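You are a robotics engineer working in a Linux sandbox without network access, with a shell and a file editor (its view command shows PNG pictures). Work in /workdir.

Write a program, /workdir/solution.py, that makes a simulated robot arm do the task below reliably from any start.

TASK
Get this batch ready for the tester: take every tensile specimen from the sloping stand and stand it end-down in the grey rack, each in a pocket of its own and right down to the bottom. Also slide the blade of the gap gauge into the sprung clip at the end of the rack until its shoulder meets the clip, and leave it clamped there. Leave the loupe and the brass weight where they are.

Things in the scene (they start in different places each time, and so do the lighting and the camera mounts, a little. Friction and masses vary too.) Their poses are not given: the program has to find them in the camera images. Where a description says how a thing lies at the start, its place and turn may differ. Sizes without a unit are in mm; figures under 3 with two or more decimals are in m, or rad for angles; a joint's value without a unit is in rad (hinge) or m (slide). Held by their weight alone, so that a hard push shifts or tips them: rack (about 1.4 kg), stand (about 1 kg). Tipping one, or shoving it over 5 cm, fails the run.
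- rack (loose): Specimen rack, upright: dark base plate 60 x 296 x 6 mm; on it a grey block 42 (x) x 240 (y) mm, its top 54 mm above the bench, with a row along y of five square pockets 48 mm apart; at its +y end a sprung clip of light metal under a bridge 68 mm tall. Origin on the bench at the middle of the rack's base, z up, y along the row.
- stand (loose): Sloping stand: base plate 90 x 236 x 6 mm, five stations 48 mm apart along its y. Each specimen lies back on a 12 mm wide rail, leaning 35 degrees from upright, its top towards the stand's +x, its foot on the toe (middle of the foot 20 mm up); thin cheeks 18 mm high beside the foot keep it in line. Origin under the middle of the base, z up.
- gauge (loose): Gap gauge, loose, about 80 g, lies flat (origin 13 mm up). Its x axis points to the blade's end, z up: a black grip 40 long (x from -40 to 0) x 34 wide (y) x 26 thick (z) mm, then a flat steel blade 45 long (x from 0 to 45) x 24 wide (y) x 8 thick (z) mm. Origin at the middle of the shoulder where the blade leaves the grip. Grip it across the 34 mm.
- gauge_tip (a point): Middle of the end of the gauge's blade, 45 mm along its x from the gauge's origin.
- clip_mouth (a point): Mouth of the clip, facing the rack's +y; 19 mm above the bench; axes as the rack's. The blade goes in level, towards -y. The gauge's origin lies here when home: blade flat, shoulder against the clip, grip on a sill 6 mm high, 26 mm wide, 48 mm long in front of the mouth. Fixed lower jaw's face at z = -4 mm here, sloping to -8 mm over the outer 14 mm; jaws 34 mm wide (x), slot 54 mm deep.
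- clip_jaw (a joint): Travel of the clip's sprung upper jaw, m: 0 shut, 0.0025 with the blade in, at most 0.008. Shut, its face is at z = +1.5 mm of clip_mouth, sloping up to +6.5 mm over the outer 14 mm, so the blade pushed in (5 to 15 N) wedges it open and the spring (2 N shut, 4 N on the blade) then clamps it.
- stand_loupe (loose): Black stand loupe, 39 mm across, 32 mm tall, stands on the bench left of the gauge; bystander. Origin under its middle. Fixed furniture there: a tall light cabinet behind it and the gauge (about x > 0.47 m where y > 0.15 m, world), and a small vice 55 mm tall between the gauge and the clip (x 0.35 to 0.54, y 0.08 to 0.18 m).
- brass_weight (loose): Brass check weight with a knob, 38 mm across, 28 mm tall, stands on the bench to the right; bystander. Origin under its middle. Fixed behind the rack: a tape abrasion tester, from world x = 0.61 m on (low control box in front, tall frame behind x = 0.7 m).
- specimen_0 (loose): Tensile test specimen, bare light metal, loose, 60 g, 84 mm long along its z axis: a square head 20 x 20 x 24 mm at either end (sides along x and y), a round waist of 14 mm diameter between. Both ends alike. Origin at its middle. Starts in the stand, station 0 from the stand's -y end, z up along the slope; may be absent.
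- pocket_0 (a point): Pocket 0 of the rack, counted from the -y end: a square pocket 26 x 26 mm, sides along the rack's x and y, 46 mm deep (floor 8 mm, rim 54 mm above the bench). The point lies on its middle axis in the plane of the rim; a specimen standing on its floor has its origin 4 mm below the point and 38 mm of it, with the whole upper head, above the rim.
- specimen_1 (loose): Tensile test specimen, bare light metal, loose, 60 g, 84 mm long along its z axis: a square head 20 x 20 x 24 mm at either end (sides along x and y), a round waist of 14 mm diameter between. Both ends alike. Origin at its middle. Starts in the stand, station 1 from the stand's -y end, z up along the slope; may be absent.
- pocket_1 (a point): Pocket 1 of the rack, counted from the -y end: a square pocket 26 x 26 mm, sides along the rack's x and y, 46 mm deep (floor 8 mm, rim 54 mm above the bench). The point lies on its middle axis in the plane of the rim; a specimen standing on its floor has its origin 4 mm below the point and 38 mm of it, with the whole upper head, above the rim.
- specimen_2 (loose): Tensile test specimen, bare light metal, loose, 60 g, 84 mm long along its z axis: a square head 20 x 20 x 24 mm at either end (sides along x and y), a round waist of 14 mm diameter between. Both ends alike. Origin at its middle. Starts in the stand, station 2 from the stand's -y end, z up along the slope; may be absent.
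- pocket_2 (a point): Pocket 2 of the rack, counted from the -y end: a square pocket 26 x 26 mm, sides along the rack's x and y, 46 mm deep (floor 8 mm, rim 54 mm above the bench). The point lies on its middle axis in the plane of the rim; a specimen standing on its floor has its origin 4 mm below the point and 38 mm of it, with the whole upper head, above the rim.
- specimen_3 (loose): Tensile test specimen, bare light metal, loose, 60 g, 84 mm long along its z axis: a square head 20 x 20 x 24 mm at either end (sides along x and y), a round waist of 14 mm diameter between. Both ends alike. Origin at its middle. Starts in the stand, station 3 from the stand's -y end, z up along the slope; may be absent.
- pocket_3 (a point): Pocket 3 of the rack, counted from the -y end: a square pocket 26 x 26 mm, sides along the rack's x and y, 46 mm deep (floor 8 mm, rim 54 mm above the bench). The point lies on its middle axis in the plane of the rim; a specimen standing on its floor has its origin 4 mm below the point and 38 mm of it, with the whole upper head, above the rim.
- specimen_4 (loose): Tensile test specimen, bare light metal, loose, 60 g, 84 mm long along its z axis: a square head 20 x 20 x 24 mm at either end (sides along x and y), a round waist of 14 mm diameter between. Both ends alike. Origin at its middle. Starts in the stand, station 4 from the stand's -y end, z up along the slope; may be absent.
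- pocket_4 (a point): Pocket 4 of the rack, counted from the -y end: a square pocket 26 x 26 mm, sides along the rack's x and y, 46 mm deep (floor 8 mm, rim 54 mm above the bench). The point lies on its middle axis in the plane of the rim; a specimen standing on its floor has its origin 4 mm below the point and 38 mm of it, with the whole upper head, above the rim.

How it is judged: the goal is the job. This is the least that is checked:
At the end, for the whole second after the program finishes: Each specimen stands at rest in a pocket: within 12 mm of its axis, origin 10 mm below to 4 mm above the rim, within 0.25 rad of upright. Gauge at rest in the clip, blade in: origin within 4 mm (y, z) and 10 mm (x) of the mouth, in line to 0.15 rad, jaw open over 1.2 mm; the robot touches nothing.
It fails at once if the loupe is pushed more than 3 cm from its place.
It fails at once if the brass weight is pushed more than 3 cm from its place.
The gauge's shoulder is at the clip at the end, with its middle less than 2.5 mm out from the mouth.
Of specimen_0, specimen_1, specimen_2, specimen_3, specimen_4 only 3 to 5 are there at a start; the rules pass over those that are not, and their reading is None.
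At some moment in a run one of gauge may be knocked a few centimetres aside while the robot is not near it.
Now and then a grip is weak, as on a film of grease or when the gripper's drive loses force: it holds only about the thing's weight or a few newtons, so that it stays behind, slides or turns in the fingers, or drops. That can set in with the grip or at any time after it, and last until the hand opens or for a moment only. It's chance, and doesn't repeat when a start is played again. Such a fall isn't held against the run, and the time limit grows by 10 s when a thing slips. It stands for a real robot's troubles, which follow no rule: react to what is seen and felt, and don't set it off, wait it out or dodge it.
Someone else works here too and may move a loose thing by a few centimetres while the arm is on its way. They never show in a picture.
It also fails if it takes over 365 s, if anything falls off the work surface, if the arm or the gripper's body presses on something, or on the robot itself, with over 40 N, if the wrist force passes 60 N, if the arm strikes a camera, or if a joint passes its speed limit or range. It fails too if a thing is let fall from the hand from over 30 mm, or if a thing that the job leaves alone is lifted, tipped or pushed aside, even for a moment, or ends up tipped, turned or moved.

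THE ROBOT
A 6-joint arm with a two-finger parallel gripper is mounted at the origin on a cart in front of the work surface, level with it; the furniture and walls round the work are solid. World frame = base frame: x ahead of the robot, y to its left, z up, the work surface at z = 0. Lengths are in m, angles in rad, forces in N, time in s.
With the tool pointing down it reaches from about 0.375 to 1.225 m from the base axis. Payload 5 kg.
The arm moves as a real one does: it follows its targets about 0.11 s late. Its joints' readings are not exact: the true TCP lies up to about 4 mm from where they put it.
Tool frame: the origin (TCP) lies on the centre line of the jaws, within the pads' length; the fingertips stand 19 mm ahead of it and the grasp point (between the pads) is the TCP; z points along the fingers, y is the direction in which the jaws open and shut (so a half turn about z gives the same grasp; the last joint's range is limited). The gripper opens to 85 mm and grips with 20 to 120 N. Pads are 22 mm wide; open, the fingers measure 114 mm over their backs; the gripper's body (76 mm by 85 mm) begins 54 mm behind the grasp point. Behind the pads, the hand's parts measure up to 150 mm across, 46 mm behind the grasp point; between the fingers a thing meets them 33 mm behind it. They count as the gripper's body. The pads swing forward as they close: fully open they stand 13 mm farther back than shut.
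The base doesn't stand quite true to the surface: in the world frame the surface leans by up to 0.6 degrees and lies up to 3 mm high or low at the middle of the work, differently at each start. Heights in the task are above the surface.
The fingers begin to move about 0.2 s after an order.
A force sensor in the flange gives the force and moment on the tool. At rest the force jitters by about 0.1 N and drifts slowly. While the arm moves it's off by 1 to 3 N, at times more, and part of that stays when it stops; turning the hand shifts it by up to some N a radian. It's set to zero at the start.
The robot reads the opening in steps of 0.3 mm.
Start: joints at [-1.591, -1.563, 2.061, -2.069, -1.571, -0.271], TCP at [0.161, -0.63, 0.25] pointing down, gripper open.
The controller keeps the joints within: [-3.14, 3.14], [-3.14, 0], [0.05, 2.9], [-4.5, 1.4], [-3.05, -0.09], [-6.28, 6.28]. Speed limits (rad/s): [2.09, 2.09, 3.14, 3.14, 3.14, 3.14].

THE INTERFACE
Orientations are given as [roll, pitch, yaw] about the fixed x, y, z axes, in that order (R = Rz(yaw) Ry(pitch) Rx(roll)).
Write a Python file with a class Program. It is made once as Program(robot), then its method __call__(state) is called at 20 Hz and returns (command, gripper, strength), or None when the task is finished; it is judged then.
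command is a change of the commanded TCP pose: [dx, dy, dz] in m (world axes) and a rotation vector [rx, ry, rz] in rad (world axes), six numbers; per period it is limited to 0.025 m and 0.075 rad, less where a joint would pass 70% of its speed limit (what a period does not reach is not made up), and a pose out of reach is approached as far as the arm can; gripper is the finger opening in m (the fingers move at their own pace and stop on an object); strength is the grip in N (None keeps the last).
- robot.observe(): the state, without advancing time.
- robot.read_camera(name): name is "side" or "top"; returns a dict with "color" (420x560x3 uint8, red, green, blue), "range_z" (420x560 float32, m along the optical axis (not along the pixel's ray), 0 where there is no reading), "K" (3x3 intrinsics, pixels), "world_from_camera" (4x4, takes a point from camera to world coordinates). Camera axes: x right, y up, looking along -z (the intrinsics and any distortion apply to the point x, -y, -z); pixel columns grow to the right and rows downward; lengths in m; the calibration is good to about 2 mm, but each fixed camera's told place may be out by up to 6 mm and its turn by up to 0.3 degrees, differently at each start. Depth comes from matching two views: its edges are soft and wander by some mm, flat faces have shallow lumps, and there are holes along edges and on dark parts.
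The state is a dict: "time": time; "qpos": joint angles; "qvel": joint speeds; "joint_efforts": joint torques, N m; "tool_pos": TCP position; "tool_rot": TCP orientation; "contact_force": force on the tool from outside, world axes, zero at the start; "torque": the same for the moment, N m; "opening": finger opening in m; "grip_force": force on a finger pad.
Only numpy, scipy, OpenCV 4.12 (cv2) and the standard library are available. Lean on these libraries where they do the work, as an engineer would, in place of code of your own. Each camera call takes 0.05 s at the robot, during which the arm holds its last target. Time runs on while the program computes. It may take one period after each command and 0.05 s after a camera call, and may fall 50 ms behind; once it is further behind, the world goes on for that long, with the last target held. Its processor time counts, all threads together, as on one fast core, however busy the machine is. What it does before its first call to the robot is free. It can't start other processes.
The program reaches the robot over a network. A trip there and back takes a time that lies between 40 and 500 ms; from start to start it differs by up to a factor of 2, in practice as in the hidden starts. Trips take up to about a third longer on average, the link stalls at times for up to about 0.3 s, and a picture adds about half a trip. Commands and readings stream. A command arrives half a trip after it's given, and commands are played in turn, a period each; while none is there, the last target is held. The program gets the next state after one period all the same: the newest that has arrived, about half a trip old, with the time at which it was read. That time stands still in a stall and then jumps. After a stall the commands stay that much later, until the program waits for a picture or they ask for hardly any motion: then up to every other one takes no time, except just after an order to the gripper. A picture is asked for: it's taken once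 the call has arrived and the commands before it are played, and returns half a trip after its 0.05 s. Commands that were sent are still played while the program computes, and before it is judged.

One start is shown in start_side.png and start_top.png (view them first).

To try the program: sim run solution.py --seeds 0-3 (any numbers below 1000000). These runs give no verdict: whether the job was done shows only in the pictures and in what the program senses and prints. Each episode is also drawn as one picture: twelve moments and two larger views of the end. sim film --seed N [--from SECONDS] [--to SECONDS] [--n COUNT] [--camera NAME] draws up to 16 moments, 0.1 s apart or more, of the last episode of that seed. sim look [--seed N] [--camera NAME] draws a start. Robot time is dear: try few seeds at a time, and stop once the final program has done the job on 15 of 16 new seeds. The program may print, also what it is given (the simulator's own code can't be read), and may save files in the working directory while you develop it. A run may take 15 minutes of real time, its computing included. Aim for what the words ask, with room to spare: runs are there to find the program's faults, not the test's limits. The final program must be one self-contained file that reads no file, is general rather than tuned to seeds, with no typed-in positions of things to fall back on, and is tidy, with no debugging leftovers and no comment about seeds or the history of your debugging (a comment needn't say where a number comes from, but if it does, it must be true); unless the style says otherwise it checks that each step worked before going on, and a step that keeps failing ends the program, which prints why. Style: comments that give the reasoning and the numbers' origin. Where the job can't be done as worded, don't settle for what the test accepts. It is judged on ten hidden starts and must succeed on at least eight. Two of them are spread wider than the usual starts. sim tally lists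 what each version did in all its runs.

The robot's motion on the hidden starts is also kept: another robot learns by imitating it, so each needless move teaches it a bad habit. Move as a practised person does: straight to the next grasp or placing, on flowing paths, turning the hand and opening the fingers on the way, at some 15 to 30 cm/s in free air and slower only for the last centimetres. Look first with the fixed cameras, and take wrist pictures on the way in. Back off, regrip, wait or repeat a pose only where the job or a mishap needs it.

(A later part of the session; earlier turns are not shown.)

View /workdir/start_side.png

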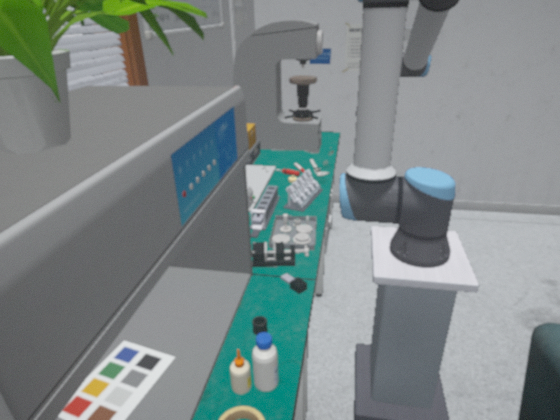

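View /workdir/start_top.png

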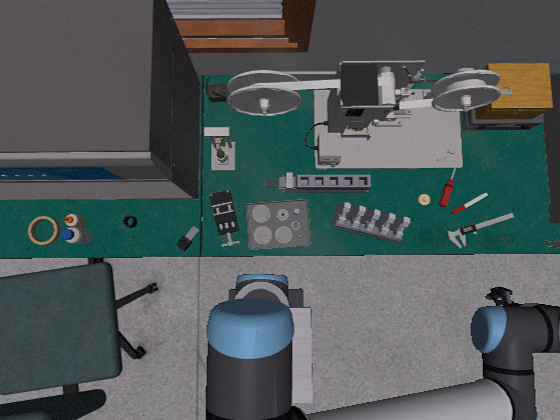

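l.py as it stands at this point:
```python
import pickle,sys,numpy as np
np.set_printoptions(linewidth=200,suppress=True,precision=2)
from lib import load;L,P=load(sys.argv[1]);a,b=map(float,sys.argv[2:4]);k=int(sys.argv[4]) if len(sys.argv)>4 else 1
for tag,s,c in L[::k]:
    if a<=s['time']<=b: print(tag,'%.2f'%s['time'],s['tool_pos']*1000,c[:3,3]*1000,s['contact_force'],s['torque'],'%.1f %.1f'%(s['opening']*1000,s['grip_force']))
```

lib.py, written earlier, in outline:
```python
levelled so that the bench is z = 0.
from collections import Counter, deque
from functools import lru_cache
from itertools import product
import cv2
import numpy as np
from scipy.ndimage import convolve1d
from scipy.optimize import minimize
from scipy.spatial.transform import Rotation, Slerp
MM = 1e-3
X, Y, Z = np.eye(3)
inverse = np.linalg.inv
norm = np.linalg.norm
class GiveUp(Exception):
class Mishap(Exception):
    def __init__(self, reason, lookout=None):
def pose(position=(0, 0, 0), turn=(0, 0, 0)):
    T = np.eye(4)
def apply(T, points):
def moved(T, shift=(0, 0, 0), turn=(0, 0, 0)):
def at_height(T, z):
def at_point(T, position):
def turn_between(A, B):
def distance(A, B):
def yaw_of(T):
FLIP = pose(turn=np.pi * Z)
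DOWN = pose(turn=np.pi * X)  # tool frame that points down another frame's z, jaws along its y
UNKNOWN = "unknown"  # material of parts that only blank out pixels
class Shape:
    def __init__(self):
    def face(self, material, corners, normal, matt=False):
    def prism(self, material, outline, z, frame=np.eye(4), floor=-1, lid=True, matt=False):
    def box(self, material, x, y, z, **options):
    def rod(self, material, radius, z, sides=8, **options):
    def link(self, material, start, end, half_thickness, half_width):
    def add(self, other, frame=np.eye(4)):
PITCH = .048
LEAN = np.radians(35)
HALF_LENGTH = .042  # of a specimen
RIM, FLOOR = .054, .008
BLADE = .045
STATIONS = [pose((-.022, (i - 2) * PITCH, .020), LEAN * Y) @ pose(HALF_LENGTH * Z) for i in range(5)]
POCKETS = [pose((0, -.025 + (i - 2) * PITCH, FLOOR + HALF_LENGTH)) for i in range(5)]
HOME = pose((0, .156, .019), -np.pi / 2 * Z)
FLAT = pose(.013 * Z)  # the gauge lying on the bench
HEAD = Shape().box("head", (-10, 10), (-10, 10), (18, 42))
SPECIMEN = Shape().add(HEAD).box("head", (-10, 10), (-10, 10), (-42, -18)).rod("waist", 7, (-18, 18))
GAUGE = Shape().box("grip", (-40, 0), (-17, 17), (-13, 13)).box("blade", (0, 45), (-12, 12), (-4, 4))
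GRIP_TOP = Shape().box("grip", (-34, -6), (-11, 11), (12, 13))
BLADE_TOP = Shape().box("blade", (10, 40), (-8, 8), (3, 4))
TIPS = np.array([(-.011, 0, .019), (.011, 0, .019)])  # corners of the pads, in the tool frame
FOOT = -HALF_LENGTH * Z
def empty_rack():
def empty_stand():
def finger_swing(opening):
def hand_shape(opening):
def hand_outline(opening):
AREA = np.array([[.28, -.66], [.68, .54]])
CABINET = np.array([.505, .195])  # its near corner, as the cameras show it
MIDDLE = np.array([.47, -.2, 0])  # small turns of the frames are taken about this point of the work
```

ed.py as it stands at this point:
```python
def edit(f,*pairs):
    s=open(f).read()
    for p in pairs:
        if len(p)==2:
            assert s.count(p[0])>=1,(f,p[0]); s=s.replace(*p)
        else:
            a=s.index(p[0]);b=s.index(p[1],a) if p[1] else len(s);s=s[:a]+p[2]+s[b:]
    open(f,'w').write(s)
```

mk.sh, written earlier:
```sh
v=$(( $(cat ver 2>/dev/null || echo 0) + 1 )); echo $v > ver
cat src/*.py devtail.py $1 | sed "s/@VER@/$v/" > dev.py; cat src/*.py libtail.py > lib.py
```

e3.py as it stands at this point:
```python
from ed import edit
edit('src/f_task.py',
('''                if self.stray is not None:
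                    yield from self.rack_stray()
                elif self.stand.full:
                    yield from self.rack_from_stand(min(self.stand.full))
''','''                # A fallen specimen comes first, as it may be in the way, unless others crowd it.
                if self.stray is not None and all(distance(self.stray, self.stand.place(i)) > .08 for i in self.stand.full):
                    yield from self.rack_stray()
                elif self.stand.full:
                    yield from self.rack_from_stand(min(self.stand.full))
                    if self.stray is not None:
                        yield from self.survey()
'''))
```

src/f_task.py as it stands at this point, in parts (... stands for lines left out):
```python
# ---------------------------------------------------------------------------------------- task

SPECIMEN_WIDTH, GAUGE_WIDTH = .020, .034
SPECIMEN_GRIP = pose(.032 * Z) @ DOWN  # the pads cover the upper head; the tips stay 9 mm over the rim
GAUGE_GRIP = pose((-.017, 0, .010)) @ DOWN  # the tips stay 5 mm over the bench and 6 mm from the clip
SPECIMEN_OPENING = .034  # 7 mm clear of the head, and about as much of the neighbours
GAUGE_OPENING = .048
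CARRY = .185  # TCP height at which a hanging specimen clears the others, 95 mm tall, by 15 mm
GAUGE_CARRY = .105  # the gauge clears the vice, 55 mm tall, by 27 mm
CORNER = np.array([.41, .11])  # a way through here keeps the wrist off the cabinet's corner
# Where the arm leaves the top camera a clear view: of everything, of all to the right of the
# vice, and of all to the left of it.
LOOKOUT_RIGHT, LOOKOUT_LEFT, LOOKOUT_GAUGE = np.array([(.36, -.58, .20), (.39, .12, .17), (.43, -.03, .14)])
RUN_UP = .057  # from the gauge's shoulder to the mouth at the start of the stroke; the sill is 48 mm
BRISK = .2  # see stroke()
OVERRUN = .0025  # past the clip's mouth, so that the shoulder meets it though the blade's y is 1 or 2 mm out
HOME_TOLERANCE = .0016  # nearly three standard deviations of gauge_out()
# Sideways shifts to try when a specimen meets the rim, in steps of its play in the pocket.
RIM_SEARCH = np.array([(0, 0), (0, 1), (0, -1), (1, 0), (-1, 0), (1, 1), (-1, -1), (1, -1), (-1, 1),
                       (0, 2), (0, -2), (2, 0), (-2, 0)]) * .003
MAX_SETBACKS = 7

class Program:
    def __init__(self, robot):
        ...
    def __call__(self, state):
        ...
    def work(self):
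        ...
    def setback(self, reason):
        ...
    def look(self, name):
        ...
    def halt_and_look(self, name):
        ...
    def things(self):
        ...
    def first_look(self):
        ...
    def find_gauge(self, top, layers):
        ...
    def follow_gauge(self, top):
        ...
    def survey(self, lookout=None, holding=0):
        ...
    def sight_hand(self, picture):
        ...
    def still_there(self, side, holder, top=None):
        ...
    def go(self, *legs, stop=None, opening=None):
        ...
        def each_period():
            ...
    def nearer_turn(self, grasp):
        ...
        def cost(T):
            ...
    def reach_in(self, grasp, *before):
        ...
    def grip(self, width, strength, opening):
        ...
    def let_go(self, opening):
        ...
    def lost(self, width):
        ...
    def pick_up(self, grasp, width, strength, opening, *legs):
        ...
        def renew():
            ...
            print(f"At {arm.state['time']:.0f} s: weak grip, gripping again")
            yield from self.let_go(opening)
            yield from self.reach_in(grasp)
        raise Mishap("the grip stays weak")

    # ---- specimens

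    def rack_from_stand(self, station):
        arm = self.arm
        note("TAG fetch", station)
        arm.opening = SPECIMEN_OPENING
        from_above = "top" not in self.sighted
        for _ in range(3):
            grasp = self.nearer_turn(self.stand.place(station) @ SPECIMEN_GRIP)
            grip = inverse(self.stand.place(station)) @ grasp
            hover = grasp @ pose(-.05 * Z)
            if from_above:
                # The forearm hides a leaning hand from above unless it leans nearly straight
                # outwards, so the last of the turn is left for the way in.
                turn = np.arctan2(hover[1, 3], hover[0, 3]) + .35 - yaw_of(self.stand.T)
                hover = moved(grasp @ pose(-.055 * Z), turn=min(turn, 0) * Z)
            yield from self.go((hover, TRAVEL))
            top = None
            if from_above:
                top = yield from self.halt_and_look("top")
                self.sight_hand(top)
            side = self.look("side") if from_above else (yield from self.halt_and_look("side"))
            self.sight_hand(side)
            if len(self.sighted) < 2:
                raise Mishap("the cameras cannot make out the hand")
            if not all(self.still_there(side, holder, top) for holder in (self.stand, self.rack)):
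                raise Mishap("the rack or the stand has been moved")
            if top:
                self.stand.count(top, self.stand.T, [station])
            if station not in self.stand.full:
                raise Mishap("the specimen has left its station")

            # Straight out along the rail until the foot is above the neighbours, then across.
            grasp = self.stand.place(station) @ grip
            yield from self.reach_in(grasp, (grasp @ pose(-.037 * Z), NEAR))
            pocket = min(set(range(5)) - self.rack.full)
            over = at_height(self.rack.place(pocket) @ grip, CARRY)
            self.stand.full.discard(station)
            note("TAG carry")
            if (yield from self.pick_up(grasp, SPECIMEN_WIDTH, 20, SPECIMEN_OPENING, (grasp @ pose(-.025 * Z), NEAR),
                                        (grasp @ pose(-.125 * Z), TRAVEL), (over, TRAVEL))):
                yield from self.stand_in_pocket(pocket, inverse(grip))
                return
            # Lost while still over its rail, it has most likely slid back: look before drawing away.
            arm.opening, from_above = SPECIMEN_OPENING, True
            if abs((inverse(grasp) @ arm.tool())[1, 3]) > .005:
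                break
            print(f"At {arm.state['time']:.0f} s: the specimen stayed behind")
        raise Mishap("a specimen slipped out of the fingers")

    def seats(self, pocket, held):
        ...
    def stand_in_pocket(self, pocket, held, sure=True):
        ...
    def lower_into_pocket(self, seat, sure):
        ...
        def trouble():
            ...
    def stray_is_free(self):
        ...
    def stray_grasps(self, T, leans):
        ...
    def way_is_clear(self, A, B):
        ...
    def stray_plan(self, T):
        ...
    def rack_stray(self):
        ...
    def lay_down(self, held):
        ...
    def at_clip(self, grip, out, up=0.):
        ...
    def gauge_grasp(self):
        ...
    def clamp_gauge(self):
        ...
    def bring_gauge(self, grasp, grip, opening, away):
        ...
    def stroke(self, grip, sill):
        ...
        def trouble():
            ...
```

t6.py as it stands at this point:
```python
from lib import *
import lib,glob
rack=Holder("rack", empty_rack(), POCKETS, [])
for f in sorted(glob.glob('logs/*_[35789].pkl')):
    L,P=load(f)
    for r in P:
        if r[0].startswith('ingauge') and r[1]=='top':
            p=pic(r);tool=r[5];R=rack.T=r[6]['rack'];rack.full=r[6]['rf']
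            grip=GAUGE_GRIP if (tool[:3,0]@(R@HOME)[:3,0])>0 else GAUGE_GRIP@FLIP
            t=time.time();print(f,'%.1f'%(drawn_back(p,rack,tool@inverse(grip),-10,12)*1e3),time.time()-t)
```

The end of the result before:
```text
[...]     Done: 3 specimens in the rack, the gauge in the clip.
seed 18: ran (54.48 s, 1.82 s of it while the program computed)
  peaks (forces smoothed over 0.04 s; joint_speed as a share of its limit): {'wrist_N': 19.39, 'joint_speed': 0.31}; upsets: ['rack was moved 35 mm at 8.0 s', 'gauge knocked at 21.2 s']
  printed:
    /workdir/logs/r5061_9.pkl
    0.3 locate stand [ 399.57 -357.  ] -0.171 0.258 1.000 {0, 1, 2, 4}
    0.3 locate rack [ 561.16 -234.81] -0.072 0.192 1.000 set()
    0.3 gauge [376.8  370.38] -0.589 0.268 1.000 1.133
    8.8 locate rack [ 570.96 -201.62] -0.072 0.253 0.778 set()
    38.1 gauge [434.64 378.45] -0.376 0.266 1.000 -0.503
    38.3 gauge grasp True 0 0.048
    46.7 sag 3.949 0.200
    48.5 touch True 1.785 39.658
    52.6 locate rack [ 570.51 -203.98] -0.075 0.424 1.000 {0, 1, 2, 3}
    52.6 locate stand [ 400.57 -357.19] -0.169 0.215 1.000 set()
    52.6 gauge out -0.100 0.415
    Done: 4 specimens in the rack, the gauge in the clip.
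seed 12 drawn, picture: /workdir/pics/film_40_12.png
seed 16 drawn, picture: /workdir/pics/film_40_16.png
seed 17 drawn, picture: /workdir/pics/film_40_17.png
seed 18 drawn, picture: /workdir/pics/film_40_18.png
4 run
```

```bash
cd /workdir; export OMP_NUM_THREADS=1; python3 l.py 0436_9 38.2 40.2 2 | cut -c1-150; python3 - <<'E'
from lib import *
L,P=load('0436_9');T=[r for r in P[1:] if r[1]=='top'][0][3]
p=pic(P[0]);p.T=T
s=pic(P[1]);s.T=[r for r in P[2:] if r[1]=='side'][0][3]
q=np.vstack([p.points(p.depth>0),s.points(s.depth>0)])
print('     ',np.arange(-600,600,50))
for x in np.arange(.46,.95,.03):
    print('%.2f'%x,np.array([int(1e3*np.percentile(np.r_[0,q[(abs(q[:,0]-x)<.015)&(abs(q[:,1]-y)<.025),2]],97)) for y in np.arange(-.6,.6,.05)]))
E
sim --help | head -30
```

```text
gcarry 38.25 [373.  372.   24.5] [372.8 371.9  29.7] [4.4 4.  4.3] [ 0.2 -0.2  0. ] 33.2 40.1
gcarry 38.38 [373.  372.   24.5] [372.8 371.9  37.9] [4.3 4.2 4.2] [ 0.2 -0.2  0. ] 33.2 40.1
gcarry 38.47 [373.  372.   24.5] [372.8 372.   49.9] [4.2 4.1 3.9] [ 0.2 -0.2  0. ] 33.2 40.1
gcarry 38.58 [372.8 371.9  24.6] [372.9 372.   69.1] [ 4.7  3.5 -0.9] [ 0.2 -0.2  0. ] 33.2 39.6
gcarry 38.67 [372.6 371.8  26.7] [373.4 369.5  91.2] [ 4.6  4.2 -2.4] [ 0.2 -0.2  0. ] 33.2 39.6
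gcarry 38.77 [372.6 371.8  32.3] [375.4 357.1 103.9] [ 5.2  4.2 -1.5] [ 0.2 -0.2  0. ] 33.2 39.6
gcarry 38.87 [372.6 371.9  40.6] [378.9 335.1 106.4] [ 4.2  4.9 -3.4] [ 0.2 -0.2  0. ] 33.2 39.6
gcarry 38.98 [372.6 371.9  55.8] [382.7 310.9 106.5] [ 4.8  2.9 -2.8] [ 0.2 -0.2  0. ] 33.2 39.6
gcarry 39.08 [373.1 371.2  75.9] [386.5 286.6 106.6] [ 3.6  6.2 -0.8] [ 0.3 -0.1  0. ] 33.2 39.6
gcarry 39.17 [374.3 366.1  93.2] [390.4 262.4 106.7] [3.2 5.4 2.2] [ 0.4 -0.2  0. ] 33.2 39.6
gcarry 39.27 [377.  349.7 103.8] [394.2 238.1 106.8] [ 3.3  4.6 -0.4] [ 0.3 -0.1 -0. ] 33.2 39.6
gcarry 39.37 [380.1 329.6 106.1] [398.1 213.9 106.9] [3.9 4.1 0.8] [ 0.2 -0.2 -0. ] 33.7 17.5
gcarry 39.46 [383.5 307.7 106.5] [401.9 189.6 107. ] [5.3 4.7 0.7] [ 0.1 -0.2 -0. ] 33.7 8.1
gcarry 39.58 [388.  279.5 106.7] [403.8 177.5 107.5] [ 3.7  2.4 -0. ] [ 0.1 -0.1 -0. ] 26.7 0.0
gcarry 39.67 [391.5 257.3 106.8] [403.8 177.5 114.5] [ 3.6  2.7 -1.4] [ 0.1 -0.1 -0. ] 12.0 0.0
gcarry 39.76 [395.  235.1 106.9] [403.9 177.6 133.5] [ 3.3  2.2 -1.2] [ 0.1 -0.1 -0. ] 0.3 0.0
gcarry 39.87 [399.2 208.8 107. ] [404.  177.3 158.6] [ 2.8  0.9 -0.3] [ 0.1 -0.1 -0. ] 0.0 0.0
gcarry 39.90 [400.4 200.7 107. ] [403.7 171.1 178.5] [ 2.   0.8 -0.8] [ 0.1 -0.1 -0. ] 0.0 0.0
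gcarry 40.07 [403.5 179.1 109.3] [402.8 153.1 186.8] [ 3.4 -0.8 -2.1] [-0.1 -0.1 -0. ] 0.0 0.0
gcarry 40.17 [403.6 177.7 120.7] [401.5 127.9 188.2] [ 1.8  0.4 -1.7] [-0. -0. -0.] 10.9 0.0
      [-600 -550 -500 -450 -400 -350 -300 -250 -200 -150 -100  -50    0   50  100  150  200  250  300  350  400  450  500  550]
0.46 [ 6 10 37 80 91 55 87  5  6 30 41 19 21 37 54 52  5  5  5  4  4  5  6 17]
0.49 [ 28  15  70  92  91  73  86   4   5  17  14  13  18  19  56  56 544 545 546 546 544 544 710 539]
0.52 [ 28  24  26   9  12   7   8   9  25  49  65  10   9   8  57  97 561 563 563 563 563 563 564 562]
0.55 [ 18   6   6  10  42  56  54  55  57  57  69  10  12  15  20   9 561 563 563 564 564 563 563 563]
0.58 [  4   5   8   6  46  56  57  56  54  55  67   5   7   6   6   5 561 563 563 564 563 564 564 564]
0.61 [ 23  26  26  25  33  24  27  81  86   4   4   5   5   7  18  20 561 563 564 564 564 563 712 717]
0.64 [ 27  26  27  26  26  26  28  95  97   6   4   5   6   6 141 109 562 563 563 564 564 563 563 582]
0.67 [ 27  25  26  26  27  27  31  98  97  25   7   5   7 185 181 181 562 564 563 563 563 564 564 564]
0.70 [ 28  25  25  27  30 273 292 293  94  20   6   4   7   8 181 182 562 564 564 563 563 729 564 564]
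0.73 [226  26  25  28 289 295 299 298  56  24   6 204 211   7  27   0 563 564 563 564 564 564 564 564]
0.76 [302 288 112 122 289 298 301 300  42 215 284 306 305 287 222  36 563 564 564 563 564 719 564 565]
0.79 [291 278 130 325 292 299 301 301 277 276 271 297 294 283  11   8 563 564 564 564 565 565 564 564]
0.82 [303 289 142 297 297 300 302 301 257 249 287 311 309 294 237   6 563 564 565 564 564 564 565 574]
0.85 [253 184 467 301 304 304 480 299 223 224 234   0   0 686  62  64 562 565 564 565 564 564 565 566]
0.88 [190  36 680 666   0   0   0  51 181 190 190 682   0   0  62  67 555 561 569 545   0   0   0   0]
0.91 [ 76 262   0   0 662   0   0 675 133 129 669 230 229 231 230 231 556 580   0   0   0   0   0   0]
0.94 [675 686 684 679 603 548 680 695 694 650 650 241 239 242 238 552 556 642   0   0   0   0   0   0]
usage: sim [-h] {run,look,film,tally} ...

positional arguments:
  {run,look,film,tally}

options:
  -h, --help            show this help message and exit
```

```bash
cd /workdir; export OMP_NUM_THREADS=1; cat > e5.py <<'E'
from ed import edit
edit('src/f_task.py',
("SPECIMEN_GRIP = pose(.032 * Z) @ DOWN  # the pads cover the upper head; the tips stay 9 mm over the rim",
 "SPECIMEN_GRIP = .032 * Z  # the pads cover the upper head; the tips stay 9 mm over the rim"),
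("OVERRUN = .0025  # past the clip's mouth, so that the shoulder meets it though the blade's y is 1 or 2 mm out",
 "OVERRUN = .002  # past the clip's mouth, so that the shoulder meets it: the blade's y is good to 1 mm"),
("    def rack_from_stand(self",'''    def station_grip(self, station):
        """The tool's pose in a specimen's frame: in line with it, unless that brings the wrist
        near the tester's tall frame; 10 degrees nearer upright then gain it over 4 cm."""
        T = self.stand.place(station)
        grasp = T @ pose(SPECIMEN_GRIP) @ DOWN
        if not all(self.heights.clear(grasp @ pose(-d * Z), SPECIMEN_OPENING, fingers=False) for d in (0, .06)):
            note("upright grip")
            grasp = T @ pose(SPECIMEN_GRIP, -np.radians(10) * Y) @ DOWN
        return inverse(T) @ self.nearer_turn(grasp)

    def rack_from_stand(self'''),
('''            grasp = self.nearer_turn(self.stand.place(station) @ SPECIMEN_GRIP)
            grip = inverse(self.stand.place(station)) @ grasp
            hover = grasp @ pose(-.05 * Z)
''','''            grip = self.station_grip(station)

            def drawn_out(length):
                return self.stand.place(station) @ pose(length * Z) @ grip

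            hover = drawn_out(.05)
'''),
("moved(grasp @ pose(-.055 * Z), turn","moved(drawn_out(.055), turn"),
('''            grasp = self.stand.place(station) @ grip
            yield from self.reach_in(grasp, (grasp @ pose(-.037 * Z), NEAR))''','''            grasp = drawn_out(0)
            yield from self.reach_in(grasp, (drawn_out(.037), NEAR))'''),
("(grasp @ pose(-.025 * Z), NEAR),\n                                        (grasp @ pose(-.125 * Z), TRAVEL)","(drawn_out(.025), NEAR),\n                                        (drawn_out(.125), TRAVEL)"))
E
python3 e5.py; cat > drop.py <<'E'

Base2=Program
class Program(Base2):
    n=0;k=0;g=0;last=''
    def station_grip(s,station):
        Base2.station_grip(s,station)
        T = s.stand.place(station)
        return inverse(T) @ s.nearer_turn(T @ pose(SPECIMEN_GRIP, -np.radians(10) * Y) @ DOWN)
    def __call__(s,st):
        c=Base2.__call__(s,st)
        if c is None: return c
        if DEV['tag']!=s.last:
            s.last=DEV['tag'];s.k=0
            if s.last=='gcarry': s.g+=1
        T=s.arm.target()
        if s.last=='gcarry' and s.g==1:
            if s.k or (T[1,3]<.225 and s.arm.opening==0):
                s.k+=1
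                if s.k<4: return c[0],.038,c[2]
        return c
E
sh mk.sh drop.py; cat > t9.py <<'E'
from lib import *
import lib,glob
lib.note=lambda *a:None
for f in sorted(glob.glob('logs/*_[35789].pkl')):
    L,P=load(f);p=pic(P[0]);r=[r for r in P[1:] if r[1]=='top'][0];p.T=r[3];H=Heights(p);S=r[6]['stand']
    print(f,S[:2,3]*1e3,[''.join(str(int(all(H.clear(S@st@pose(SPECIMEN_GRIP,-l*Y)@DOWN@pose(-d*Z),.034,False) for d in (0,.06)))) for st in STATIONS) for l in (0,.17)])
E
python3 t9.py; sim run dev.py --seeds 16,19 2>&1 | cut -c1-200
```

```text
logs/r0436_9.pkl [ 458.2 -398.7] ['11111', '11111']
logs/r3413_8.pkl [ 412.3 -369.4] ['11111', '11111']
logs/r4195_5.pkl [ 441.2 -421.1] ['11111', '11111']
logs/r4791_7.pkl [ 440.5 -349.8] ['11111', '11111']
logs/r5061_9.pkl [ 399.6 -357. ] ['11111', '11111']
logs/r5548_8.pkl [ 443.6 -391.1] ['11111', '11111']
logs/r5816_3.pkl [ 407.2 -317.5] ['11111', '11111']
logs/r6934_5.pkl [ 403.6 -296.2] ['11111', '11111']
logs/r7717_5.pkl [ 422.3 -356.8] ['11111', '11111']
logs/r8079_5.pkl [ 403.8 -333.8] ['11111', '11111']
logs/r8079_9.pkl [ 403.8 -333.8] ['11111', '11111']
logs/r8563_3.pkl [ 415.8 -380.3] ['11111', '11111']
logs/r9305_3.pkl [ 421.8 -327.6] ['11111', '11111']
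logs/r9745_9.pkl [ 403.8 -309.9] ['11111', '11111']
logs/r9831_3.pkl [ 429.9 -384.8] ['11111', '11111']
seed 16: ran (38.09 s, 4.99 s of it while the program computed)
  peaks (forces smoothed over 0.04 s; joint_speed as a share of its limit): {'wrist_N': 2.51, 'joint_speed': 0.25}; upsets: ['rack was moved 20 mm at 3.5 s']
  printed:
    /workdir/logs/r0436_10.pkl
    0.3 locate stand [ 458.17 -398.68] 0.027 0.298 1.000 {1, 2, 4}
    0.3 locate rack [ 559.43 -231.6 ] 0.076 0.321 1.000 set()
    0.3 gauge [388.1  361.59] -0.051 0.248 1.000 0.856
    At 4 s: the cameras cannot make out the hand
    6.2 locate rack [ 574.89 -220.45] 0.063 0.317 1.000 set()
    6.2 locate stand [ 458.19 -398.66] 0.028 0.297 1.000 {1, 2, 4}
    6.2 gauge out 0.000 27.653
    6.2 gauge [388.12 361.44] -0.047 0.251 1.000 0.297
    At 9 s: the cameras cannot make out the hand
    10.9 locate rack [ 574.89 -220.47] 0.063 0.317 1.000 set()
    10.9 locate stand [ 458.14 -398.66] 0.027 0.300 1.000 {1, 2, 4}
    10.9 gauge out 0.000 27.471
    10.9 gauge [388.1  361.62] -0.049 0.249 1.000 0.498
    At 14 s: the cameras cannot make out the hand
    15.4 locate rack [ 574.91 -220.5 ] 0.063 0.321 1.000 set()
    15.4 locate stand [ 458.16 -398.67] 0.027 0.301 1.000 {1, 2, 4}
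    15.4 gauge out 0.100 28.433
    15.4 gauge [388.1 361.7] -0.051 0.247 1.000 1.019
    At 18 s: the cameras cannot make out the hand
    20.1 locate rack [ 574.92 -220.48] 0.063 0.316 1.000 set()
    20.1 locate stand [ 458.11 -398.66] 0.027 0.302 1.000 {1, 2, 4}
    20.1 gauge out 0.000 26.745
    20.1 gauge [388.14 361.59] -0.050 0.246 1.000 1.204
    At 23 s: the cameras cannot make out the hand
    24.7 locate rack [ 574.89 -220.47] 0.063 0.316 1.000 set()
    24.7 locate stand [ 458.16 -398.69] 0.027 0.301 1.000 {1, 2, 4}
    24.7 gauge out -0.100 27.748
    24.7 gauge [388.07 361.43] -0.047 0.255 1.000 0.499
    At 27 s: the cameras cannot make out the hand
    29.3 locate rack [ 574.9  -220.49] 0.063 0.321 1.000 set()
    29.3 locate stand [ 458.15 -398.68] 0.027 0.305 1.000 {1, 2, 4}
    29.3 gauge out 0.100 25.922
    29.3 gauge [388.12 361.4 ] -0.050 0.253 1.000 -0.226
    At 32 s: the cameras cannot make out the hand
    33.9 locate rack [ 574.89 -220.48] 0.063 0.317 1.000 set()
    33.9 locate stand [ 458.12 -398.68] 0.027 0.305 1.000 {1, 2, 4}
    33.9 gauge out 0.000 28.051
    33.9 gauge [388.11 361.54] -0.048 0.258 1.000 1.372
    At 37 s: the cameras cannot make out the hand
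    Stopped: the cameras cannot make out the hand, after 7 other setbacks with no progress
seed 19: ran (37.49 s, 4.88 s of it while the program computed)
  peaks (forces smoothed over 0.04 s; joint_speed as a share of its limit): {'wrist_N': 2.87, 'joint_speed': 0.22}; upsets: ['gauge knocked at 8.2 s']
  printed:
    /workdir/logs/r9228_10.pkl
    0.3 locate stand [ 400.82 -286.68] 0.037 0.256 1.000 {0, 2, 4}
    0.3 locate rack [ 556.72 -156.9 ] -0.068 0.226 1.000 set()
    0.3 gauge [390.36 314.08] 0.269 0.196 1.000 0.865
    At 4 s: the cameras cannot make out the hand
    6.0 locate rack [ 556.73 -156.88] -0.068 0.225 1.000 set()
    6.0 locate stand [ 400.86 -286.69] 0.038 0.255 1.000 {0, 2, 4}
    6.0 gauge out -0.100 25.499
    6.0 gauge [390.4  313.88] 0.271 0.194 1.000 0.609
    At 9 s: the cameras cannot make out the hand
    10.6 locate rack [ 556.74 -156.91] -0.068 0.223 1.000 set()
    10.6 locate stand [ 400.82 -286.66] 0.038 0.258 1.000 {0, 2, 4}
    10.6 gauge out 0.000 26.446
    10.6 gauge [433.34 348.07] 0.380 0.199 1.000 -0.377
    At 13 s: the cameras cannot make out the hand
    15.2 locate rack [ 556.7  -156.87] -0.068 0.226 1.000 set()
    15.2 locate stand [ 400.86 -286.68] 0.037 0.258 1.000 {0, 2, 4}
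    15.2 gauge out 0.000 26.860
    15.2 gauge [433.32 348.11] 0.376 0.202 1.000 -1.154
    At 18 s: the cameras cannot make out the hand
    19.8 locate rack [ 556.72 -156.88] -0.068 0.227 1.000 set()
    19.8 locate stand [ 400.78 -286.67] 0.038 0.264 1.000 {0, 2, 4}
    19.8 gauge out -0.200 26.743
    19.8 gauge [433.34 348.11] 0.381 0.194 1.000 -0.442
    At 22 s: the cameras cannot make out the hand
    24.3 locate rack [ 556.74 -156.87] -0.068 0.226 1.000 set()
    24.3 locate stand [ 400.78 -286.63] 0.038 0.262 1.000 {0, 2, 4}
    24.3 gauge out -0.100 25.814
    24.3 gauge [433.39 348.22] 0.376 0.203 1.000 0.111
    At 27 s: the cameras cannot make out the hand
    28.9 locate rack [ 556.74 -156.91] -0.068 0.222 1.000 set()
    28.9 locate stand [ 400.78 -286.63] 0.038 0.261 1.000 {0, 2, 4}
    28.9 gauge out 0.200 27.699
    28.9 gauge [433.34 348.24] 0.374 0.197 1.000 -0.308
    At 32 s: the cameras cannot make out the hand
    33.5 locate rack [ 556.73 -156.9 ] -0.068 0.228 1.000 set()
    33.5 locate stand [ 400.88 -286.67] 0.038 0.262 1.000 {0, 2, 4}
    33.5 gauge out 0.000 27.033
    33.5 gauge [433.44 348.19] 0.378 0.191 1.000 -1.213
    At 36 s: the cameras cannot make out the hand
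    Stopped: the cameras cannot make out the hand, after 7 other setbacks with no progress
seed 16 drawn, picture: /workdir/pics/film_42_16.png
seed 19 drawn, picture: /workdir/pics/film_42_19.png
2 run
```

```bash
cd /workdir; export OMP_NUM_THREADS=1; for f in logs/*.txt; do echo $f $(grep -m1 "hand top" $f) $(grep -m1 "hand side" $f); done; python3 - <<'E'
from lib import *
import glob
ims=[]
for f in ['0436_9','0436_10','9228_10','3413_8','4195_5','4791_7','5061_9','5548_8','5816_3','6934_5','7717_5','8079_9','9745_9','9831_3','8563_3']:
    L,P=load(f);r=[r for r in P[1:] if r[1]=='top'][0]
    p=pic(r);u,v=p.project(r[5][:3,3])[0].astype(int)
    im=cv2.resize(np.clip(p.color[v-60:v+60,u-50:u+70,::-1]*1.3,0,255).astype(np.uint8),None,fx=3,fy=3,interpolation=cv2.INTER_CUBIC)
    cv2.putText(im,f+' %d %d'%tuple(r[5][:2,3]*1e3),(5,20),0,.7,(0,255,255),2);ims.append(im)
sheet(ims)
E
```

View /workdir/top.png

```text
logs/r0436_10.txt 3.9 hand top [-7.09 -8.52 1.45] 0.545 0.121 4.3 hand side [-7.51 -1.57 1.18] 0.282 0.889
logs/r0436_9.txt 4.0 hand top [-6.54 -9. 1.7 ] 0.528 0.371 4.4 hand side [ 0.77 0.87 -2.03] 0.350 0.865
logs/r3245_1.txt 3.5 hand top [ 0.28 -8.82 2.85] 0.461 0.331 3.8 hand side [-0.16 -1.18 3.11] 0.307 0.892
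logs/r3413_8.txt 3.8 hand top [ 3.25 -3.56 1.53] 0.314 0.326 4.1 hand side [-0.67 -1.22 2.99] 0.311 0.895
logs/r4195_5.txt 3.9 hand top [-0.62 -1.88 0.64] 0.514 0.402 4.3 hand side [-1.67 0.38 -1.79] 0.146 0.910
logs/r4791_7.txt 3.8 hand top [ 9.59 -1.75 1.89] 0.359 0.332 4.2 hand side [-0.66 0.11 -0.58] 0.257 0.901
logs/r5061_9.txt 4.0 hand top [ 1.63 1.38 -0.27] 0.414 0.352 4.4 hand side [-0.13 0.47 -1.3 ] 0.388 0.908
logs/r5548_8.txt 3.7 hand top [ 0.29 1.38 -0.47] 0.522 0.385 4.1 hand side [-0.47 0.15 -0.6 ] 0.199 0.905
logs/r5816_3.txt 4.0 hand top [-0.71 -7.78 2.34] 0.354 0.335 4.5 hand side [ 0.52 -0.12 0.48] 0.274 0.899
logs/r6934_5.txt 3.7 hand top [ 5.03 -2.53 1.43] 0.406 0.305 4.1 hand side [ 1.11 -0.11 0.68] 0.299 0.897
logs/r7717_5.txt 3.5 hand top [-6.85 -7.08 1.53] 0.443 0.371 3.8 hand side [-0.29 -0.51 1.32] 0.238 0.904
logs/r8079_5.txt 3.5 hand top [-1.74 0.27 -0.28] 0.414 0.317 3.8 hand side [ 1.36 0.8 -1.71] 0.358 0.899
logs/r8079_9.txt 3.5 hand top [-1.87 0.4 -0.34] 0.404 0.316 3.8 hand side [ 1.49 0.82 -1.73] 0.359 0.899
logs/r8563_1.txt 3.7 hand top [-0.16 -4.49 1.5 ] 0.256 0.336 4.1 hand side [-0.25 0.23 -0.71] 0.282 0.902
logs/r8563_3.txt 3.7 hand top [-0.11 -4.73 1.59] 0.260 0.348 4.2 hand side [-0.34 0.24 -0.79] 0.268 0.903
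logs/r9228_10.txt 3.8 hand top [ 3.3 2.35 -0.23] 0.376 0.050 4.1 hand side [5.7 0.42 0.95] 0.277 0.880
logs/r9305_1.txt 3.8 hand top [ 4.41 -4.2 1.84] 0.406 0.349 4.2 hand side [-1.17 -0.44 0.79] 0.402 0.908
logs/r9305_3.txt 3.9 hand top [ 4.36 -3.6 1.66] 0.363 0.335 4.3 hand side [-1.28 -0.54 1.03] 0.327 0.900
logs/r9745_9.txt 3.6 hand top [-6.34 -1.59 -0.32] 0.380 0.316 4.0 hand side [ 0.34 -0.01 0.15] 0.294 0.896
logs/r9831_3.txt 4.1 hand top [-0.29 -4.53 1.29] 0.528 0.310 4.5 hand side [1.41 0.12 0.28] 0.363 0.895
```

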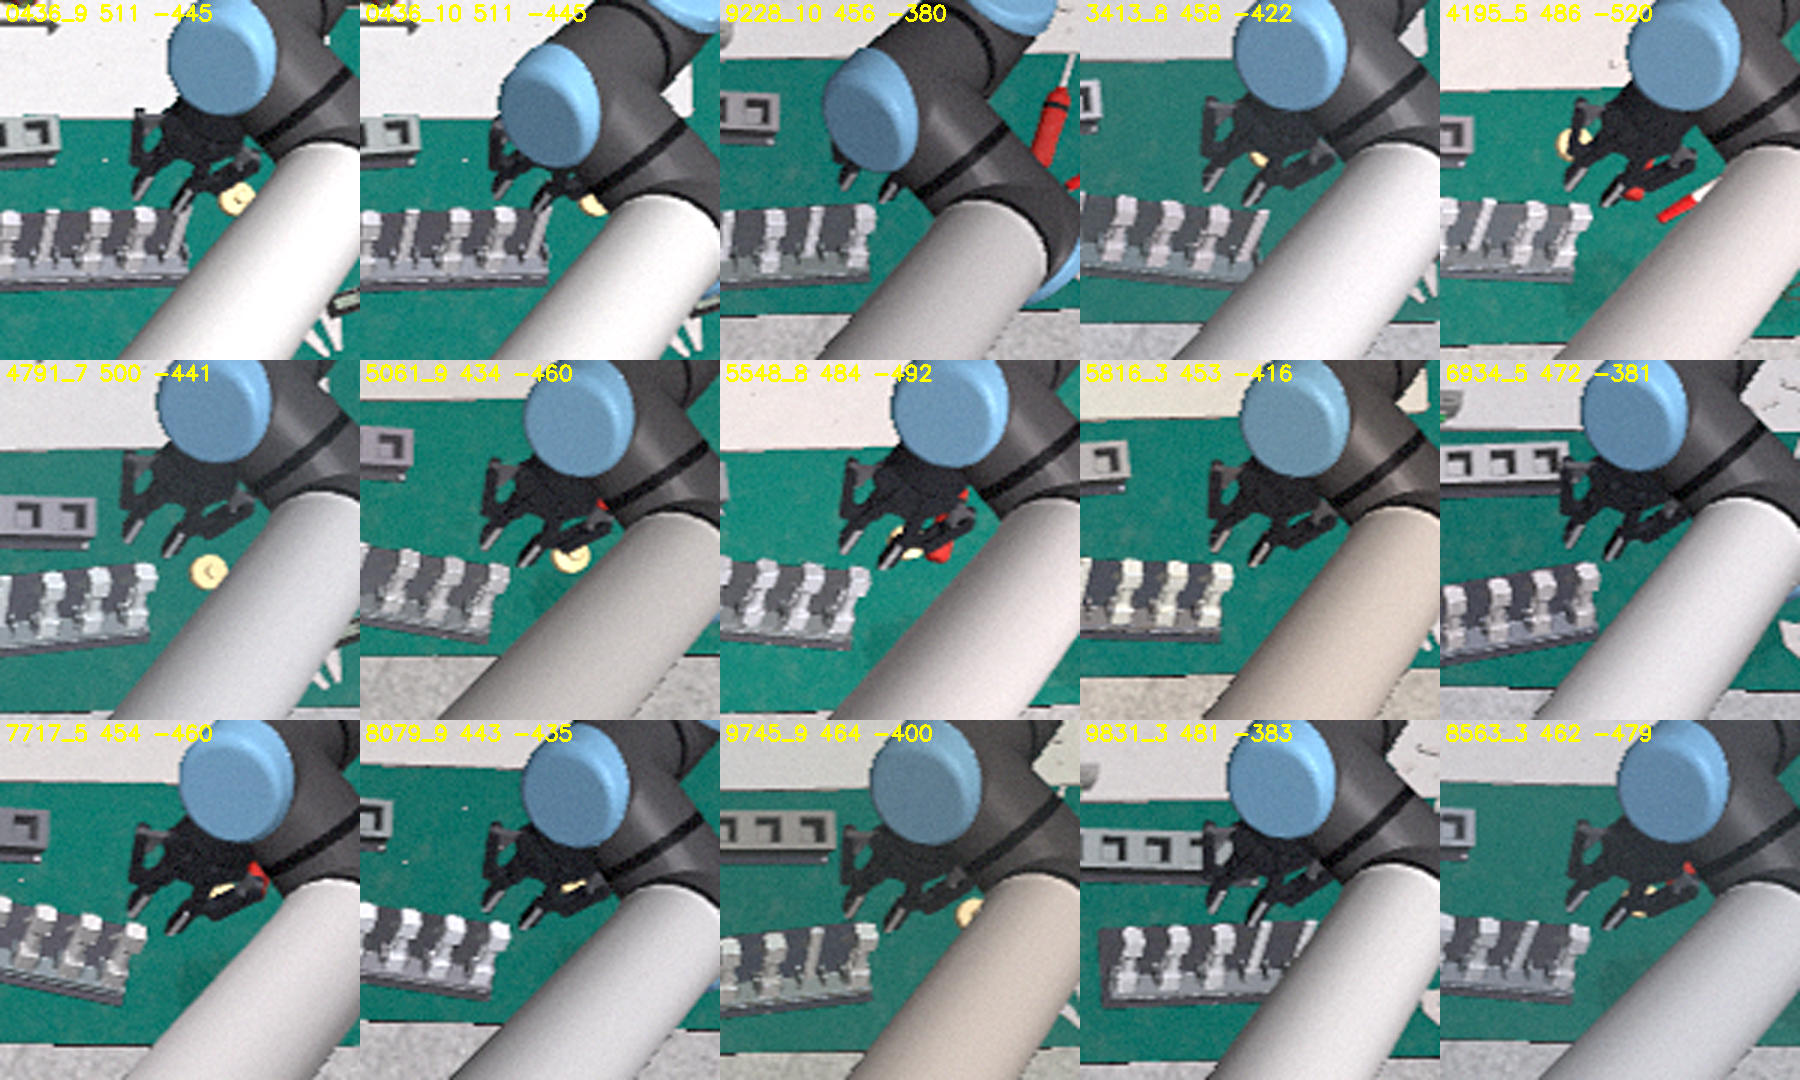

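```bash
cd /workdir; export OMP_NUM_THREADS=1; cat > e6.py <<'E'
from ed import edit
edit('src/f_task.py',
("    def station_grip(self","    def rack_from_stand(self",'''    def station_grip(self, station):
        """The tool's pose in a specimen's frame: in line with it, unless that brings the wrist
        near the tester's tall frame; 10 degrees nearer upright then gain it over 4 cm."""
        T = self.stand.place(station)
        grasp = T @ pose(SPECIMEN_GRIP) @ DOWN
        if not all(self.heights.clear(grasp @ pose(-d * Z), SPECIMEN_OPENING, fingers=False) for d in (0, .02, .06)):
            note("upright grip")
            grasp = T @ pose(SPECIMEN_GRIP, -np.radians(10) * Y) @ DOWN
        return inverse(T) @ self.nearer_turn(grasp)

    def showing_pose(self, station):
        """A pose on the way to a station in which the top camera sees the fingers. The arm hides
        them unless the hand leans by the stand's full angle and nearly straight outwards."""
        T = self.nearer_turn(self.stand.place(station) @ pose(SPECIMEN_GRIP + .055 * Z) @ DOWN)
        turn = np.arctan2(T[1, 3], T[0, 3]) + .35 - yaw_of(self.stand.T)
        # A second try is made higher up, where the fingers show against other things.
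        rise = 0 if "top" in self.sighted else .015 * sum(self.setbacks.values())
        if not all(self.heights.clear(T @ pose(d * Z), SPECIMEN_OPENING, fingers=False) for d in (0, .02, .04)):
            rise += .06
        return moved(T, rise * Z, min(turn, 0) * Z)

'''),
("            hover = drawn_out(.05)\n","            top = None\n","            yield from self.go((self.showing_pose(station) if from_above else drawn_out(.05), TRAVEL))\n"))
E
python3 e6.py; sh mk.sh drop.py; cat > t9.py <<'E'
from lib import *
import lib,glob
for f in sorted(glob.glob('logs/*_9.pkl')):
    L,P=load(f);p=pic(P[0]);r=[r for r in P[1:] if r[1]=='top'][0];p.T=r[3];H=Heights(p)
    q=p.points(p.depth>0);q=q[(q[:,2]>.2)&(q[:,2]<.35)&(q[:,1]<-.15)&(q[:,1]>-.5)&(q[:,0]>.6)&(q[:,0]<.75)];print(np.percentile(q,[1,50,99],axis=0)*1e3)
    for x in (.45,.46,.47,.48,.49,.51):
      S=pose((x,-.35,0))
      print(x,[''.join(str(int(all(H.clear(S@st@pose(SPECIMEN_GRIP,-l*Y)@DOWN@pose(-d*Z),.034,False) for d in (0,.02,.06)))) for st in STATIONS) for l in (0,.17)])
E
python3 t9.py|head -30; sim run dev.py --seeds 16,19 2>&1 | cut -c1-200
```

```text
[[ 709.5 -391.1  201.9]
 [ 718.2 -302.4  285.8]
 [ 749.  -231.   300.1]]
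0.45 ['11111', '11111']
0.46 ['11111', '11111']
0.47 ['11111', '11111']
0.48 ['11110', '11111']
0.49 ['10000', '11111']
0.51 ['10000', '11111']
[[ 714.6 -376.1  201.6]
 [ 722.6 -291.9  283.2]
 [ 749.2 -220.8  301.2]]
0.45 ['11111', '11111']
0.46 ['11111', '11111']
0.47 ['11111', '11111']
0.48 ['11111', '11111']
0.49 ['11100', '11111']
0.51 ['11000', '11111']
[[ 714.6 -375.9  201.4]
 [ 720.8 -293.8  282.3]
 [ 749.1 -223.6  299.6]]
0.45 ['11111', '11111']
0.46 ['11111', '11111']
0.47 ['11111', '11111']
0.48 ['11111', '11111']
0.49 ['11000', '11111']
0.51 ['11000', '11111']
[[ 708.6 -375.3  201.5]
 [ 718.1 -291.5  288. ]
 [ 749.  -222.   301.3]]
seed 16: stopped at 44.49 s: the force at the wrist passed 60 N (44.49 s, 1.69 s of it while the program computed)
  peaks (forces smoothed over 0.04 s; joint_speed as a share of its limit): {'wrist_N': 71.47, 'joint_speed': 0.35}; upsets: ['rack was moved 20 mm at 3.5 s']
  printed:
    /workdir/logs/r0436_11.pkl
    0.3 locate stand [ 458.17 -398.68] 0.027 0.298 1.000 {1, 2, 4}
    0.3 locate rack [ 559.43 -231.6 ] 0.076 0.321 1.000 set()
    0.3 gauge [388.1  361.59] -0.051 0.248 1.000 0.856
    4.3 locate rack [ 574.9  -220.45] 0.063 0.346 1.000 set()
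    28.1 gauge grasp True 0 0.048
    At 35 s: the gauge slipped out of the fingers
    39.0 locate rack [ 574.79 -220.32] 0.063 0.351 1.000 {0, 1, 2}
    39.0 locate stand [ 458.54 -398.73] 0.024 0.268 1.000 set()
    39.0 gauge out 0.000 28.837
    39.0 gauge [398.6  174.96] 0.771 0.292 1.000 0.356
    39.0 gauge grasp False 0 0.048
seed 19: ran (74.62 s, 5.77 s of it while the program computed)
  peaks (forces smoothed over 0.04 s; joint_speed as a share of its limit): {'wrist_N': 6.89, 'joint_speed': 0.44}; upsets: ['gauge knocked at 8.2 s']
  printed:
    /workdir/logs/r9228_11.pkl
    0.3 locate stand [ 400.82 -286.68] 0.037 0.256 1.000 {0, 2, 4}
    0.3 locate rack [ 556.72 -156.9 ] -0.068 0.226 1.000 set()
    0.3 gauge [390.36 314.08] 0.269 0.196 1.000 0.865
    27.1 gauge [433.26 347.84] 0.383 0.210 1.000 -0.986
    27.3 gauge grasp True 0 0.048
    At 32 s: weak grip, gripping again
    At 36 s: the gauge slipped out of the fingers
    39.8 locate rack [ 556.59 -156.7 ] -0.069 0.274 1.000 {0, 1, 2}
    39.8 locate stand [ 400.78 -286.62] 0.037 0.233 1.000 set()
    39.8 gauge out -0.400 25.895
    39.8 gauge [ 532.16 -614.81] 2.823 0.677 1.000 2.015
    39.8 gauge [ 529.16 -613.71] -0.423 0.685 1.000 0.580
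    39.8 gauge [ 532.14 -614.82] 2.824 0.674 1.000 2.034
    39.8 gauge [ 529.11 -613.71] -0.423 0.686 1.000 0.580
    39.8 gauge grasp True 0 0.041
    At 45 s: the gauge has been moved
    46.7 gauge [401.67 193.01] 1.195 0.710 0.735 -2.493
    46.7 gauge [401.61 193.  ] 1.195 0.709 0.734 -2.493
    46.7 gauge [511.91 221.74] 3.111 0.298 0.762 15.626
    46.7 gauge [512.98 214.7 ] -2.959 0.384 0.787 18.065
    At 47 s: the gauge is nowhere to be seen
    50.1 locate rack [ 556.56 -156.7 ] -0.069 0.272 1.000 {0, 1, 2}
    50.1 locate stand [ 400.84 -286.67] 0.037 0.234 1.000 set()
    50.1 gauge out -0.300 26.707
    50.1 gauge [ 532.4 -614.9] 2.826 0.676 1.000 2.325
    50.1 gauge [ 529.08 -613.8 ] -0.423 0.671 1.000 0.987
    50.1 gauge [ 532.37 -614.9 ] 2.825 0.681 1.000 2.315
    50.1 gauge [ 529.08 -613.84] -0.421 0.673 1.000 0.993
    50.1 gauge grasp True 0 0.048
    At 55 s: the gauge has been moved
    57.1 gauge [402.08 193.24] 1.205 0.644 0.923 -2.512
    57.1 gauge grasp False 0.120 0.048
    At 59 s: the gauge has been moved
    60.7 gauge [401.98 193.84] 1.249 0.640 1.000 -0.493
    60.7 gauge grasp True -0.240 0.041
    At 63 s: the gauge has been moved
    64.5 gauge [512.66 221.59] 3.099 0.298 0.755 16.536
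    64.5 gauge [513.7  215.01] -2.974 0.363 0.782 19.036
    64.5 gauge [308.06 311.23] 1.476 0.305 1.000 717.542
    64.5 gauge [514.1  214.98] -2.971 0.365 0.784 19.286
    At 65 s: the gauge is nowhere to be seen
    67.9 locate rack [ 556.57 -156.73] -0.069 0.270 1.000 {0, 1, 2}
    67.9 locate stand [ 400.82 -286.68] 0.036 0.229 1.000 set()
    67.9 gauge out -0.200 26.640
    67.9 gauge [ 532.42 -614.8 ] 2.827 0.678 1.000 1.816
    67.9 gauge [ 532.41 -614.8 ] 2.827 0.678 1.000 1.816
    67.9 gauge [ 529.03 -613.69] -0.424 0.688 1.000 0.778
    67.9 gauge [ 528.98 -613.8 ] -0.419 0.685 1.000 0.651
    67.9 gauge grasp True 0 0.048
    At 73 s: the gauge has been moved
    Stopped: the gauge has been moved, after 7 other setbacks with no progress
seed 16 drawn, picture: /workdir/pics/film_44_16.png
seed 19 drawn, picture: /workdir/pics/film_44_19.png
2 run
```

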